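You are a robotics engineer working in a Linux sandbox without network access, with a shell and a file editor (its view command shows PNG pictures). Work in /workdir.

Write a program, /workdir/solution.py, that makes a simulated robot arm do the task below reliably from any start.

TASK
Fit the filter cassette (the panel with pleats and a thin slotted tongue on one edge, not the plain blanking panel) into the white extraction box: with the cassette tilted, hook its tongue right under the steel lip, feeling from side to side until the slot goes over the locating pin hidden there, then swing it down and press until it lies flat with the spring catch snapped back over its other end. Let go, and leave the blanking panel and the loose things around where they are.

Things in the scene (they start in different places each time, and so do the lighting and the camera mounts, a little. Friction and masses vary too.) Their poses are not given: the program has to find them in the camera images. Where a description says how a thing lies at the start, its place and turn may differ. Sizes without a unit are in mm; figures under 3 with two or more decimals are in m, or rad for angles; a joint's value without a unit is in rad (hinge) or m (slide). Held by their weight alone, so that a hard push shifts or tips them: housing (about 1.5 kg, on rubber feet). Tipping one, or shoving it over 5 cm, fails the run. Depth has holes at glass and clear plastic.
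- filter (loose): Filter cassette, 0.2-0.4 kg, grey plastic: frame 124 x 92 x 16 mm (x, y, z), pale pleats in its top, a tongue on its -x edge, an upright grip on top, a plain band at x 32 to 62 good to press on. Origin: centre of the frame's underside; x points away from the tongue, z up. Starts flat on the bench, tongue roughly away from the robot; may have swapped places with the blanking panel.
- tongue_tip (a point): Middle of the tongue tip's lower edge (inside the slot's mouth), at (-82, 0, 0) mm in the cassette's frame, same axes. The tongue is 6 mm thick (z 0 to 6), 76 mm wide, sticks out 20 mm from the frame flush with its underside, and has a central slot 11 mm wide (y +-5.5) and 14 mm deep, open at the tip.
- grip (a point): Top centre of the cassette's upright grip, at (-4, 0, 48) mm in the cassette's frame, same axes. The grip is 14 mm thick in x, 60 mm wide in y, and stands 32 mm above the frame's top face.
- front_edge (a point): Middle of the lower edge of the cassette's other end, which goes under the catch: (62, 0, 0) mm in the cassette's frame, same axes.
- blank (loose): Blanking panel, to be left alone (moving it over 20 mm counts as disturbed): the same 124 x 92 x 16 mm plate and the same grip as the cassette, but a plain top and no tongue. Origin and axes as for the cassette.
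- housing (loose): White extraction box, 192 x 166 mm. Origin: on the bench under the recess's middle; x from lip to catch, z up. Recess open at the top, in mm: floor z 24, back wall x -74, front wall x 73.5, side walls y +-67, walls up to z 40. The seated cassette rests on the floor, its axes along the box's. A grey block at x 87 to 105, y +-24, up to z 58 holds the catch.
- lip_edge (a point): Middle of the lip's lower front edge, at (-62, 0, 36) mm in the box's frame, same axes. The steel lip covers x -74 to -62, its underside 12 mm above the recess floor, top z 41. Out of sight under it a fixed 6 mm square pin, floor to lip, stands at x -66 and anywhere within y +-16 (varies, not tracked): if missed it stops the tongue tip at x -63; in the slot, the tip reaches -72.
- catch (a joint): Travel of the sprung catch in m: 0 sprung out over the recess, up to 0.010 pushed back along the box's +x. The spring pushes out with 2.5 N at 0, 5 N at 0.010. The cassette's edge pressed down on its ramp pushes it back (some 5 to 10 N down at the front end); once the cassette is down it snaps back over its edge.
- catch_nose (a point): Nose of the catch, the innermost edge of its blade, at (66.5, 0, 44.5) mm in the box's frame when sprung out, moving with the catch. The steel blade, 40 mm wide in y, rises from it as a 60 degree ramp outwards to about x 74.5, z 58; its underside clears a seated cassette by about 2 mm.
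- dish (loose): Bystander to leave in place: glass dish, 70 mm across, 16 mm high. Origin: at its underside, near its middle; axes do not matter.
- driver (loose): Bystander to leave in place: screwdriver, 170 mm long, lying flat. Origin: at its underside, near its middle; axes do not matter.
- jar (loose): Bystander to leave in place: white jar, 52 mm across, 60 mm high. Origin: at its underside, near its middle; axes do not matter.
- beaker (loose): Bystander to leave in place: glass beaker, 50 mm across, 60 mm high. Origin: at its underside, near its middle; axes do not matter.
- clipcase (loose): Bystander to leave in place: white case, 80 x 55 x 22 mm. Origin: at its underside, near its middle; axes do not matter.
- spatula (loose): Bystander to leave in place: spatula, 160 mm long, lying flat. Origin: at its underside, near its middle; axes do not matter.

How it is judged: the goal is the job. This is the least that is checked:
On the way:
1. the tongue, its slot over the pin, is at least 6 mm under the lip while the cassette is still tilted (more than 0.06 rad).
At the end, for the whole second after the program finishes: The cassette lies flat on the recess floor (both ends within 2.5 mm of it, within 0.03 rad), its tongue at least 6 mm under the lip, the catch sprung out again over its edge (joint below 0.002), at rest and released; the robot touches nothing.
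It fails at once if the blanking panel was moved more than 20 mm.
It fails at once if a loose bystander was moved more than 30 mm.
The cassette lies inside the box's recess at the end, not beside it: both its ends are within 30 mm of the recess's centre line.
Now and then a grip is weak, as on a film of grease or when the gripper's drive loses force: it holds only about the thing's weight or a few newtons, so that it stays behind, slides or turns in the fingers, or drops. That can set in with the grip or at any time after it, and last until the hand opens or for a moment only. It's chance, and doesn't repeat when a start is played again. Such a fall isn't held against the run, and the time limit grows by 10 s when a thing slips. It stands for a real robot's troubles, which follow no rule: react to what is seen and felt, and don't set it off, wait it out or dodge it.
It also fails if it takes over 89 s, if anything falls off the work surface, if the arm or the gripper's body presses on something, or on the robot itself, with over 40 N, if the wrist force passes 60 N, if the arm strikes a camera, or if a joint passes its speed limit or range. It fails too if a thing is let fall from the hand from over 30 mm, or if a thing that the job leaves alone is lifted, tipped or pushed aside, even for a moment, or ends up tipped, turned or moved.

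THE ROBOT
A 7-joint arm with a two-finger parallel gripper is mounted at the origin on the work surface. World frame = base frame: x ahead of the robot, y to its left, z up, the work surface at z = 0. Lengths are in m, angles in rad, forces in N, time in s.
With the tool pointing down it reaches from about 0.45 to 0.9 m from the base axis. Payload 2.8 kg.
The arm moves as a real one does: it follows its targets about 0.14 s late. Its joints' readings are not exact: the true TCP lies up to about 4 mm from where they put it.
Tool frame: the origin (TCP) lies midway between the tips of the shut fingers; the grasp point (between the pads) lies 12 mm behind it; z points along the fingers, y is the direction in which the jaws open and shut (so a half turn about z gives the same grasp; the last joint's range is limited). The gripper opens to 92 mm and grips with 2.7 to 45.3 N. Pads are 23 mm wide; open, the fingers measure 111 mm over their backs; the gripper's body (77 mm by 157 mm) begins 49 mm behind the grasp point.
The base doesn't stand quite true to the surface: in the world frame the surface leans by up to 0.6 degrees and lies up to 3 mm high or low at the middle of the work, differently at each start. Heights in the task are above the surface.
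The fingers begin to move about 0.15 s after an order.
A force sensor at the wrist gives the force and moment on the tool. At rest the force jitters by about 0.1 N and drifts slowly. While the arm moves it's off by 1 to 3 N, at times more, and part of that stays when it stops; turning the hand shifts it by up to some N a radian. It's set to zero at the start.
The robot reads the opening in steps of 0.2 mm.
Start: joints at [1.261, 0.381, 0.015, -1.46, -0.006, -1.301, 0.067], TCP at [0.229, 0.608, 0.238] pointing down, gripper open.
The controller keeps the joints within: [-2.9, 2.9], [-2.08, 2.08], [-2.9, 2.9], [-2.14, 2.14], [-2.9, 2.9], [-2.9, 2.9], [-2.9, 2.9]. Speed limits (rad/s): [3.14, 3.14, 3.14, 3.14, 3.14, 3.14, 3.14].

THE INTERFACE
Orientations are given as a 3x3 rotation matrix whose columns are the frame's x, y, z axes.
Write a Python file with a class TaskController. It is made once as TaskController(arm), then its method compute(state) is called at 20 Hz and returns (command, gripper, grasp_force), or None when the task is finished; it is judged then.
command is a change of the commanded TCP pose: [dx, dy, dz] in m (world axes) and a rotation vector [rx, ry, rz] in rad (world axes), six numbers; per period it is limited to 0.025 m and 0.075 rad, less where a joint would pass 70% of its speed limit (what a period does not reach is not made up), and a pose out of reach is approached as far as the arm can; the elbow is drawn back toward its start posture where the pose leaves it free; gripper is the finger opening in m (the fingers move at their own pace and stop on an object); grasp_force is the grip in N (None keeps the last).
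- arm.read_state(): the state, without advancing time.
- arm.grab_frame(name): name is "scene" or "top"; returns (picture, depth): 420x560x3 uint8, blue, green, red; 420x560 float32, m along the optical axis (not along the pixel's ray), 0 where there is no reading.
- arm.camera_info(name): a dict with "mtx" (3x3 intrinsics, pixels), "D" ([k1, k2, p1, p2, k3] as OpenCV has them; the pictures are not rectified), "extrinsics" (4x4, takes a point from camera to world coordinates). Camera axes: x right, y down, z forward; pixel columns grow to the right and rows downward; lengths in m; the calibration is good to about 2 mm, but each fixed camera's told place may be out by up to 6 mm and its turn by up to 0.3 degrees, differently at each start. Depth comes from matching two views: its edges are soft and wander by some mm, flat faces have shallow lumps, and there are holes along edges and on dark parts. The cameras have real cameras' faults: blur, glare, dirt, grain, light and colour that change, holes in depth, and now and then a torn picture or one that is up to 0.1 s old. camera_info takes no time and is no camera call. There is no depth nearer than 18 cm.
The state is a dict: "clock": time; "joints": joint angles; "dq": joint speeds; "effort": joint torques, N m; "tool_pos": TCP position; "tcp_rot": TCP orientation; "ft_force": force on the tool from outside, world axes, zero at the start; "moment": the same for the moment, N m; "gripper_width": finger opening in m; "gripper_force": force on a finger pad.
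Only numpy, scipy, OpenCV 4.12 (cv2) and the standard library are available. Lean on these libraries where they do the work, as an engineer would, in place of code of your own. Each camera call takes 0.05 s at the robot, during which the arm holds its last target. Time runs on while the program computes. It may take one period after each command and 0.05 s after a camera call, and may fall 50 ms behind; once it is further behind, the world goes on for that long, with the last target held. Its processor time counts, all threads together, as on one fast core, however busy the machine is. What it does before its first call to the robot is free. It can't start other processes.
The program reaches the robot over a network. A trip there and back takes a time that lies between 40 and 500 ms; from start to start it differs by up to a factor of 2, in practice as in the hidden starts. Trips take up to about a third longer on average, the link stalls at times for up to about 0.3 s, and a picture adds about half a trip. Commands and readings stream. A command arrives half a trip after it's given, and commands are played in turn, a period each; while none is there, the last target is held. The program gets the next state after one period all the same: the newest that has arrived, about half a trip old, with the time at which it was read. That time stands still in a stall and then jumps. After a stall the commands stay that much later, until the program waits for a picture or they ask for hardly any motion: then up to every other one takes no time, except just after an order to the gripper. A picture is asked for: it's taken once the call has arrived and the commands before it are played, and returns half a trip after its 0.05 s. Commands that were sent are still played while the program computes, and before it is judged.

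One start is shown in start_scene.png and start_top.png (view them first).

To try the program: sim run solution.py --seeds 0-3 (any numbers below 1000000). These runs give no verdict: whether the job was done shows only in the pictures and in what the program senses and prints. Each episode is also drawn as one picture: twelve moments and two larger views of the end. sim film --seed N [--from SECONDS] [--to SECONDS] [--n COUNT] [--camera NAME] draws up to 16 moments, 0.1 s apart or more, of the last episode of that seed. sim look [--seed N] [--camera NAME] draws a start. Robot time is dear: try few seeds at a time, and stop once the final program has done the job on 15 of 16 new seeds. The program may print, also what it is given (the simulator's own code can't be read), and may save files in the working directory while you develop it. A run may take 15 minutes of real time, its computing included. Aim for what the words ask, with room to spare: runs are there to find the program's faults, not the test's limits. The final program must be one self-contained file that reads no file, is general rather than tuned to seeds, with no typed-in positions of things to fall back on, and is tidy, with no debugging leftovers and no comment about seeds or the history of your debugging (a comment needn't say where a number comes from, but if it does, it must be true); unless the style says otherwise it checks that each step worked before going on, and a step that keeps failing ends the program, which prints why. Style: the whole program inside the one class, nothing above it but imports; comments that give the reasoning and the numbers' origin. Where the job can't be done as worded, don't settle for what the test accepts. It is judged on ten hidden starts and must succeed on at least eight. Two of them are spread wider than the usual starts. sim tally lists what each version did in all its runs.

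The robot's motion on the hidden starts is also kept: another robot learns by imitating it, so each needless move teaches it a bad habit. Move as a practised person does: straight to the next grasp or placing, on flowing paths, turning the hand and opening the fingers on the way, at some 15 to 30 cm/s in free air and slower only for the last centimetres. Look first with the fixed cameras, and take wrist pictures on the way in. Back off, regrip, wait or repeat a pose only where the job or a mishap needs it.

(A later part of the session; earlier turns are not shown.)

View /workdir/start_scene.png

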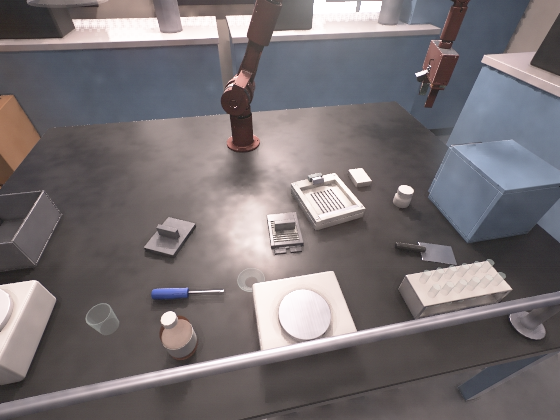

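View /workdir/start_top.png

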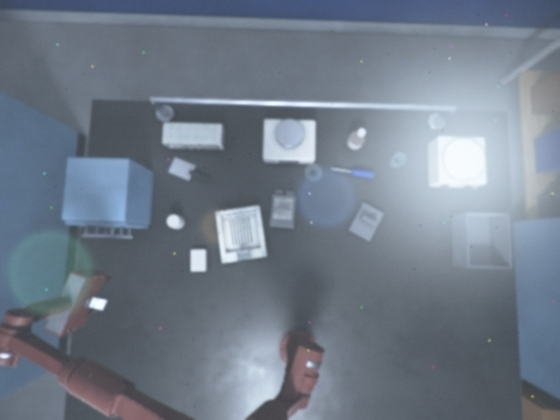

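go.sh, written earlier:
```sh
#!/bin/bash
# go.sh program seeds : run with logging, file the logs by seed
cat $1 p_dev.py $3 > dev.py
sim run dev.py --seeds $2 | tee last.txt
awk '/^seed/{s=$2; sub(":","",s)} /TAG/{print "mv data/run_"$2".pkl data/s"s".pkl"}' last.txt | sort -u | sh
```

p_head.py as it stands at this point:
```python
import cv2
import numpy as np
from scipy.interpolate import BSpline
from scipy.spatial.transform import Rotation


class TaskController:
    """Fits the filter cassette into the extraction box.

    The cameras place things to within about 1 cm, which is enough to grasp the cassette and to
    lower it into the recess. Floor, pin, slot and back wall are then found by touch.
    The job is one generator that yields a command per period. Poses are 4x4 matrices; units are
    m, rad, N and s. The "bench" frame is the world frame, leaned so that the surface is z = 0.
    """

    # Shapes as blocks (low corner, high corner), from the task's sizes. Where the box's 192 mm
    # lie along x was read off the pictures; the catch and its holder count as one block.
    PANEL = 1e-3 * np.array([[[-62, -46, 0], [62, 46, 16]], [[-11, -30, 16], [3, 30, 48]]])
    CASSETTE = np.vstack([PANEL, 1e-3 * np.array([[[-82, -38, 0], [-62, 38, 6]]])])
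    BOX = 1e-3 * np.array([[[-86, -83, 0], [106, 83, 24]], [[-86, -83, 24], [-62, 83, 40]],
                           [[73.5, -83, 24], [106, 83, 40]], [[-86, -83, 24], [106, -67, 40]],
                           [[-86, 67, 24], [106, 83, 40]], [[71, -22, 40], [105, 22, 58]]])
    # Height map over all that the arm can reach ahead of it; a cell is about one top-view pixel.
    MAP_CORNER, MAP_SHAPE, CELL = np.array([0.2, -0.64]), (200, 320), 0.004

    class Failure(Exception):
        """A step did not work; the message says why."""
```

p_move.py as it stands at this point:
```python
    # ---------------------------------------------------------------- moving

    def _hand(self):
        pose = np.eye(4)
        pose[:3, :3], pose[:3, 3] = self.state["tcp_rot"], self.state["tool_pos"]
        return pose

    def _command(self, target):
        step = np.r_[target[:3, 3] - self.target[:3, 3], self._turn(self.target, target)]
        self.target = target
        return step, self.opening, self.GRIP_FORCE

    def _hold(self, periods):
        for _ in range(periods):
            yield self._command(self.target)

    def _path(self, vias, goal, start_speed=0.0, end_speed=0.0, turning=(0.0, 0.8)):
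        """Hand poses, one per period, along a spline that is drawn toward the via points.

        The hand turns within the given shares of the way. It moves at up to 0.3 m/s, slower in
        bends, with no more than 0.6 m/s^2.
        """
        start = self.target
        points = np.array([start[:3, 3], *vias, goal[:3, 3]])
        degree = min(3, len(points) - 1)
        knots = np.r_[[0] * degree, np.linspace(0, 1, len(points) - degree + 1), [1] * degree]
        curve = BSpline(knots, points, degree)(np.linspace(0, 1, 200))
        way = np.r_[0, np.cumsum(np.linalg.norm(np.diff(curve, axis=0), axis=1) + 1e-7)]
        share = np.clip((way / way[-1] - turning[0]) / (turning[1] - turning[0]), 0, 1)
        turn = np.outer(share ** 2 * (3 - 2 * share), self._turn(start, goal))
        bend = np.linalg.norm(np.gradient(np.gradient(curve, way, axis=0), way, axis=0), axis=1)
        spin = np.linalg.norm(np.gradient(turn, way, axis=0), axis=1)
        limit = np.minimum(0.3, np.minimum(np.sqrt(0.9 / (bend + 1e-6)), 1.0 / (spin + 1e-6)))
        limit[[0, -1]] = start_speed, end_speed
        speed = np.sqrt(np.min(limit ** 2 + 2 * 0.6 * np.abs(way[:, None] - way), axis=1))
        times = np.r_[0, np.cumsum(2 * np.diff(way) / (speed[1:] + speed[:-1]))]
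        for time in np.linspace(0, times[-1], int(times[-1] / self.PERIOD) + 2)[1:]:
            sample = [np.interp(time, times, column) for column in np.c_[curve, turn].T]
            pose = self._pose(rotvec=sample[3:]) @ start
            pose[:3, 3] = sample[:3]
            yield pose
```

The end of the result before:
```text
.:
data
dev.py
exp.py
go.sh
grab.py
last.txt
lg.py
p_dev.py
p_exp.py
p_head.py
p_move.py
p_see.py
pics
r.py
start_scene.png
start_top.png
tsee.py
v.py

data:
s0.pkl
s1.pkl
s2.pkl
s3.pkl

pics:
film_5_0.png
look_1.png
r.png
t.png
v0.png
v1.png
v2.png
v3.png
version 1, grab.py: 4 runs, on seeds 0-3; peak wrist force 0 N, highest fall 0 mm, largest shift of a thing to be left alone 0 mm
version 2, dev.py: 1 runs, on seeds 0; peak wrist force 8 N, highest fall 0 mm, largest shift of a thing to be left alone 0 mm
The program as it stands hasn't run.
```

```bash
cd /workdir; python3 - <<'E'
head=open('p_head.py').read(); see=open('p_see.py').read(); move=open('p_move.py').read()
head=head.replace('''    class Failure(Exception):
        """A step did not work; the message says why."""
''','''    PERIOD = 0.05
    UP = np.array([0.0, 0.0, 1.0])
    TONGUE_TIP = np.array([-0.082, 0.0, 0.0])
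    FLOOR = 0.024
    # The hand in the cassette's frame. The jaws shut across the grip's 14 mm, so the pads' faces
    # set the cassette's x, tilt and turn; the fingertips stay 9 mm above the pleats.
    GRASP = np.array([[0, -1, 0, -0.004], [-1, 0, 0, 0], [0, 0, -1, 0.025], [0, 0, 0, 1]])
    GRIP_FORCE, OPEN = 45.0, 0.05
    # At this tilt the tongue still fits right under the lip (10 of 12 mm), and with its tip
    # lowered at this x there are 12 mm to spare toward the lip and as many toward the catch.
    TILT, LANDING_X = 0.30, -0.048
    # Push while feeling for the slot: ten times the force noise in slow moves, and a third of
    # the 7 to 8 N at which the box was measured to slide.
    PUSH = 2.5
    # The catch takes up to 10 N at the front end, which is up to 18.5 N at the grip.
    PRESS = 20.0

    class Failure(Exception):
        """A step did not work; the message says why."""

    def __init__(self, arm):
        self.arm = arm
        self.states = []
        self.opening = self.OPEN
        self.job = self._run()

    def compute(self, state):
        self.state = state
        self.states = self.states[-9:] + [state]
        try:
            return next(self.job, None)
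        except self.Failure as failure:
            print(f"Giving up: {failure}.")
            return None
''')
job='''    # ---------------------------------------------------------------- the job

    def _run(self):
        self.target = self._hand()
        self._look(self._survey)
        self.frame = self.bench @ self.box
        self.slot_y = 0.0
        for _ in range(4):
            try:
                yield from self._grasp()
                yield from self._carry()
                yield from self._land()
                yield from self._hook()
                yield from self._swing_down()
                problem = None
            except self.Failure as failure:
                problem = str(failure)
            yield from self._let_go()
            self._look(self._find_cassette)
            if problem is None and self._seen_seated():
                print("The cassette is fitted.")
                return
            problem = problem or "the cassette is not seen lying flat in the box"
            print(f"Setback: {problem}.")
        raise self.Failure(f"four tries failed; in the last, {problem}")

    def _grasp(self):
        cassette = self.bench @ self.cassette
        grasp = min((self.GRASP, self.GRASP @ self._pose(rotvec=[0, 0, np.pi])),
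                    key=lambda g: np.linalg.norm(self._turn(self.target, cassette @ g)))
        self.in_hand = self._pose(-self.TONGUE_TIP) @ grasp
        goal = cassette @ grasp
        start, end, back = self.target[:3, 3], goal[:3, 3], -goal[:3, 2]
        vias = [end + 0.11 * back, end + 0.05 * back]
        if np.linalg.norm(end - start) > 0.3:  # a long way bows outward, to stay within reach
            middle = (start + vias[0]) / 2
            middle[:2] *= max(1.0, 0.55 / np.hypot(*middle[:2]))
            vias.insert(0, middle)
        for pose in self._path(vias, goal):
            if self._jolt() > 12:
                raise self.Failure("the hand met something on its way to the grip")
            yield self._command(pose)
        self.opening = 0.0
        for _ in range(30):
            yield self._command(self.target)
            if self._holding() and self.state["gripper_force"] > 0.8 * self.GRIP_FORCE:
                return
        raise self.Failure("the fingers got no firm hold of the grip")

    def _carry(self):
        """Bring the tongue, tilted, to just above the recess floor."""
        tip = self._tip()
        self.aim = np.array([self.LANDING_X, self.slot_y, self.FLOOR + 0.011])
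        goal = self._hand_for(self.aim, self.TILT)
        start, end = self.target[:3, 3], goal[:3, 3]
        if -0.085 < tip[0] < 0 and abs(tip[1]) < 0.035 and tip[2] < self.FLOOR + 0.009:
            # Picked up again in the recess: the tongue may be under the lip, so draw it out level.
            self.aim[1] = np.clip(tip[1], -0.014, 0.014)
            goal = self._hand_for(self.aim, self.TILT)
            vias = [self._hand_for([*self.aim[:2], tip[2] + 0.001], self.TILT)[:3, 3]]
            path = self._path(vias, goal, turning=(0.0, 0.6), top_speed=0.04)
        else:
            # The underside rides some 85 mm up; the loose things are at most 60 mm high.
            vias = [start + 0.05 * self.UP, start + 0.095 * self.UP,
                    end + 0.055 * self.UP, end + 0.03 * self.UP]
            path = self._path(vias, goal, turning=(0.15, 0.85), end_speed=0.012)
        for pose in path:
            self._check_hold()
            if self._jolt() < -18:
                raise self.Failure("the cassette is caught on something")
            yield self._command(pose)

    def _land(self):
        """Lower the tongue onto the floor: this gives its height and zeroes the force sensor."""
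        self.zero = np.zeros(6)
        for count in range(60):
            # For the first 0.4 s the arm is still slowing down, which shakes the sensor.
            if self._jolt() > (4.0 if count < 8 else 1.3):
                break
            if self.aim[2] < self.FLOOR - 0.014:
                raise self.Failure("the recess floor was not felt")
            yield self._creep([0, 0, -0.012])
        self.zero = np.median([np.r_[s["ft_force"], s["moment"]] for s in self.states[-8:-2]], 0)
        self.floor = self._tip()[2]
        self.dbg('floor', self.state['clock'], self._tip(), count)
        if abs(self.floor - self.FLOOR) > 0.006:
            raise self.Failure("the tongue touched down at the wrong height, so it has slipped")
        self.aim[2] = self.floor + 0.001

    def _hook(self):
        """Push the tongue under the lip and feel along the pin until the slot goes over it."""
        contact_y = yield from self._push_in()
        first_x = self._tip()[0]
        self.dbg('first', self.state['clock'], self._tip(), contact_y)
        side = 1.0 if contact_y > 0 else -1.0
        stops = []
        for _ in range(3):
            entered = yield from self._slide(side, first_x)
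            tip = self._tip()
            self.dbg('slid', self.state['clock'], entered, tip)
            stops.append(tip[1])
            # The slot may have met the pin at once. Then the tongue is stopped sideways well
            # short of the side walls (+-21 mm), or both ways within about the slot's 5 mm play.
            trapped = abs(tip[1]) < 0.012 or len(stops) > 1 and abs(stops[-1] - stops[-2]) < 0.009
            if entered or trapped:
                break
            side = -side
            self.aim[1] = tip[1]
        else:
            raise self.Failure("the slot did not find the pin")
        self.aim[1] = tip[1] - 0.001 * side
        yield from self._push_in()
        tip = self._tip()
        self.dbg('home', self.state['clock'], tip, first_x - tip[0])
        # The back wall lies 11 mm beyond the pin's face, at x -74.
        if not (first_x - tip[0] > 0.008 if entered else tip[0] < -0.065):
            raise self.Failure("the tongue did not go right under the lip")
        self.slot_y = np.clip(tip[1], -0.012, 0.012)

    def _push_in(self):
        """Advance until the tongue bears steadily; returns where across it the contact lies."""
        bearing = []
        for _ in range(120):
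            load = self._load()
            push = self._push(load)
            bearing = bearing + [load] if push > 1.0 else []
            if len(bearing) >= 7:
                # The tilt puts the sensor nearly over the tip, so Mz = -y * Fx.
                return -np.sum(bearing, 0)[5] / np.sum(bearing, 0)[0]
            if self._tip()[0] < -0.090:
                break
            speed = self._yielding(push) if bearing else -0.020 if self.aim[0] > -0.055 else -0.010
            yield self._creep([speed, 0, self._skimming(load)])
        raise self.Failure("the tongue met neither the pin nor the back wall")

    def _slide(self, side, first_x):
        """Slide sideways, pushing lightly: True once the tongue goes in, False at a stop."""
        stopped = 0
        for _ in range(200):
            load, tip = self._load(), self._tip()
            if tip[0] < first_x - 0.002:
                return True
            # More drag than friction (measured near 0.3; 0.5 allowed) explains is a stop.
            drag = -side * load[1] - 0.5 * (abs(load[0]) + abs(load[2]))
            push = self._push(load)
            stopped = stopped + 1 if drag > 1.0 and push > 1.5 else 0
            if stopped >= 4 or side * tip[1] > 0.027:
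                return False
            if push < 0.8:  # the way ahead is open
                velocity = [-0.008, 0]
            else:  # 10 mm/s gives the tongue 0.5 s within the slot's play
                velocity = [self._yielding(push), side * 0.010 * (drag < 1.3)]
            yield self._creep([*velocity, self._skimming(load)])
        raise self.Failure("the tongue stuck while feeling for the pin")

    def _swing_down(self):
        """Pivot about the tongue's tip, keeping it at the back wall, and press the cassette home."""
        wall_x, start_z = self.aim[0], self.aim[2]
        # The swing ends 0.01 rad past level, so that it is the front end that is pressed down.
        for share in (1 - np.cos(np.linspace(0, np.pi, 36)[1:])) / 2:
            tilt = self.TILT - share * (self.TILT + 0.01)
            self.aim[0] = np.clip(self.aim[0], wall_x - 0.002, wall_x + 0.003)
            self.aim[2] = start_z + share * (self.floor - 0.001 - start_z)
            yield self._creep([self._yielding(self._load()[0]), 0, 0], tilt)
        pressed = 0
        for _ in range(60):
            force = self._load()[2]
            pressed = pressed + 1 if force > self.PRESS else 0
            if pressed >= 4:
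                break
            yield self._creep([0, 0, np.clip(0.0007 * (force - self.PRESS - 3), -0.014, 0.014)], tilt)
        else:
            raise self.Failure("the cassette gave no resistance when pressed")
        self.dbg('pressed', self.state['clock'], self._tip(), self._tip()[2]-self.floor, self._load())
        # Were the front end on the wall or the catch, the grip would stand 9 mm or more higher.
        if self._tip()[2] > self.floor + 0.003:
            raise self.Failure("the cassette did not go down flat")

    def _let_go(self):
        """Take the load off, open, and rise until the cameras can see under the hand."""
        hand = self._hand()
        self.cassette = (np.linalg.inv(self.bench) @ hand @ np.linalg.inv(self.in_hand)
                         @ self._pose(-self.TONGUE_TIP))
        self.opening = self.OPEN
        for pose in self._path([], hand):
            yield self._command(pose)
        for _ in range(20):
            if self.state["gripper_width"] > 0.017:
                break
            yield self._command(self.target)
        else:
            raise self.Failure("the fingers did not open")
        jaws = np.arctan2(hand[1, 1], hand[0, 1])
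        goal = self._pose([*hand[:2, 3], max(0.16, hand[2, 3] + 0.04)], [0, 0, jaws + np.pi])
        goal[:3, :3] = goal[:3, :3] @ self.GRASP[:3, :3]
        for pose in self._path([hand[:3, 3] - 0.03 * hand[:3, 2]], goal, turning=(0.3, 1.0)):
            yield self._command(pose)

    # ---------------------------------------------------------------- feeling

    def _holding(self):
        """Whether the pads lie on the 14 mm grip and squeeze it."""
        return (abs(self.state["gripper_width"] - 0.014) < 0.002
                and self.state["gripper_force"] > 0.3 * self.GRIP_FORCE)

    def _check_hold(self):
        if abs(self.state["gripper_width"] - 0.014) > 0.003:
            raise self.Failure("the cassette slipped in the fingers")

    def _tip(self):
        """Where the joints' readings put the held tongue's tip, in the box's frame."""
        return (np.linalg.inv(self.frame) @ self._hand() @ np.linalg.inv(self.in_hand))[:3, 3]

    def _hand_for(self, tip, tilt):
        return self.frame @ self._pose(tip, [0, -tilt, 0]) @ self.in_hand

    def _jolt(self):
        """Rise of the upward force over its recent level; this needs no true zero."""
        lift = [state["ft_force"][2] for state in self.states]
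        return lift[-1] - np.median(lift[:7])

    def _load(self):
        """Contact force and moment along the box's axes."""
        wrench = np.r_[self.state["ft_force"], self.state["moment"]] - self.zero
        return (wrench.reshape(2, 3) @ self.frame[:3, :3]).ravel()

    @staticmethod
    def _push(load):
        """Force against the tongue's tip, less the friction of floor or lip."""
        return load[0] - min(0.4 * abs(load[2]), 2.5)

    def _yielding(self, push):
        """Speed along x that settles the push; stable for the measured 2 N/mm and 0.3 s delay."""
        return 0.001 * (push - self.PUSH)

    def _skimming(self, load):
        """Upward speed that keeps the tip 1 mm over the floor, giving way to floor and lip."""
        self.aim[2] = np.clip(self.aim[2], self.floor - 0.003, self.floor + 0.004)
        return self.floor + 0.001 - self._tip()[2] + 0.0004 * load[2]

    def _creep(self, velocity, tilt=TILT):
        """One period's move of the tongue's aim; none while a stalled link hides the forces."""
        self._check_hold()
        if self.state["clock"] > self.states[-3]["clock"]:
            self.aim += np.array(velocity) * self.PERIOD
        return self._command(self._hand_for(self.aim, tilt))

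'''
move=move.replace('''    def _hold(self, periods):
        for _ in range(periods):
            yield self._command(self.target)

''','').replace("start_speed=0.0, end_speed=0.0, turning=(0.0, 0.8)","turning=(0.0, 0.8), top_speed=0.3, end_speed=0.0").replace("np.minimum(0.3,","np.minimum(top_speed,").replace("= start_speed, end","= 0.0, end").replace('''It moves at up to 0.3 m/s, slower in
        bends, with no more than 0.6 m/s^2.''','''It speeds up and slows down at
        0.6 m/s^2, and keeps to 0.9 m/s^2 in bends and to 1 rad/s in turning.''')
see+='''    def _find_cassette(self):
        """Find the cassette again after letting go of it, starting from where it was last held."""
        self._take_pictures()
        for cam in self.cameras:  # blank out the arm
            heights = cam["pose"][2, 3] + cam["depth"] * (cam["rays"] @ cam["pose"][2, :3])
            arm = np.uint8((heights > 0.12) & (cam["depth"] > 0))
            cam["depth"] = np.where(cv2.dilate(arm, np.ones((7, 7))), 0, cam["depth"])
        others = [(self.BOX, self.box), (self.PANEL, self.blank)]
        misfit, self.cassette = self._fit(self.cameras, self.CASSETTE, self.cassette, range(6), others)
        self.dbg('refit', misfit)

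    def _seen_seated(self):
        """Seated, its origin is at (8, pin, 24) mm; on the front wall it would tilt by 0.11 rad."""
        seen = np.linalg.inv(self.box) @ self.cassette
        self.dbg('seen', seen[:3,3], self._turn(np.eye(4), seen))
        offset = np.abs(seen[:3, 3] - [0.008, 0, self.FLOOR])
        return (offset < [0.010, 0.025, 0.006]).all() and abs(seen[2, 0]) < 0.06

    def _look(self, step):
        """Run a camera step, on fresh pictures again if it fails: one may be torn or glary."""
        for tries_left in (2, 1, 0):
            try:
                return step()
            except self.Failure:
                if not tries_left:
                    raise
'''
open('work.py','w').write(head+job+move+see)
E
./go.sh work.py 1-3
```

```text
seed 1: ran (18.52 s, 0.47 s of it while the program computed)
  peaks (forces smoothed over 0.04 s; joint_speed as a share of its limit): {'wrist_N': 19.76, 'joint_speed': 0.4}
  printed:
    box [0.0029 0.0035] -0.0002 [ 0.0058 -0.01  ]
    panels [0.0035 0.0035] [0.0026 0.0031] [-0.0118  1.0393]
    floor 8.8917 [-0.0513  0.0019  0.0249] 26.0
    first 11.1417 [-0.0714  0.002   0.026 ] 0.0206
    slid 12.2417 0.0 [-0.0711  0.003   0.0256]
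    home 12.55 [-0.0712  0.0028  0.026 ] -0.0001
    pressed 15.5333 [-0.0727  0.0028  0.0261] 0.0012 [ 5.5826 -2.6341 22.0416 -0.1579 -2.0479  0.26  ]
    refit 0.0029
    seen [ 0.0099 -0.0012  0.0231] [-0.0037 -0.0265 -0.0066]
    The cassette is fitted.
    TAG 670801
seed 2: ran (19.51 s, 0.67 s of it while the program computed)
  peaks (forces smoothed over 0.04 s; joint_speed as a share of its limit): {'wrist_N': 22.53, 'joint_speed': 0.32}
  printed:
    box [0.003 0.003] 0.0032 [-0.0086  0.0026]
    panels [0.0034 0.0037] [0.0033 0.0035] [0.0233 1.0576]
    floor 9.7667 [-0.0492 -0.      0.0215] 32.0
    first 10.9667 [-0.0569  0.0005  0.0237] 0.0117
    slid 12.1667 1.0 [-0.0612  0.0092  0.0241]
    home 13.7083 [-0.0677  0.009   0.022 ] 0.0109
    pressed 16.4167 [-0.0708  0.0085  0.023 ] 0.0016 [ 3.7412  4.2897 23.8708  1.0141 -1.9822 -0.0203]
    refit 0.0032
    seen [0.008  0.0063 0.0238] [ 0.0303 -0.0262  0.0224]
    The cassette is fitted.
    TAG 681497
seed 3: ran (22.37 s, 0.39 s of it while the program computed)
  peaks (forces smoothed over 0.04 s; joint_speed as a share of its limit): {'wrist_N': 24.21, 'joint_speed': 0.4}
  printed:
    box [0.0031 0.0031] -0.0015 [-0.0005  0.0036]
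    panels [0.0032 0.0035] [0.0033 0.003 ] [ 0.8681 -0.0582]
    floor 7.075 [-0.0477  0.0009  0.0273] 21.0
    first 8.675 [-0.0613  0.0007  0.0291] -0.0003
    slid 12.0667 0.0 [-0.061  -0.0196  0.0279]
    slid 14.5667 1.0 [-0.0637  0.0047  0.0294]
    home 16.5583 [-0.0719  0.0045  0.0276] 0.0106
    pressed 19.3833 [-0.0722  0.0043  0.028 ] 0.0006 [12.8479  1.7254 22.6129  0.3893 -3.0537 -0.2164]
    refit 0.0029
    seen [0.0084 0.0035 0.0226] [-0.0054 -0.0243 -0.0267]
    The cassette is fitted.
    TAG 670840
seed 1 drawn, picture: /workdir/pics/film_8_1.png
seed 2 drawn, picture: /workdir/pics/film_8_2.png
seed 3 drawn, picture: /workdir/pics/film_8_3.png
3 run
```

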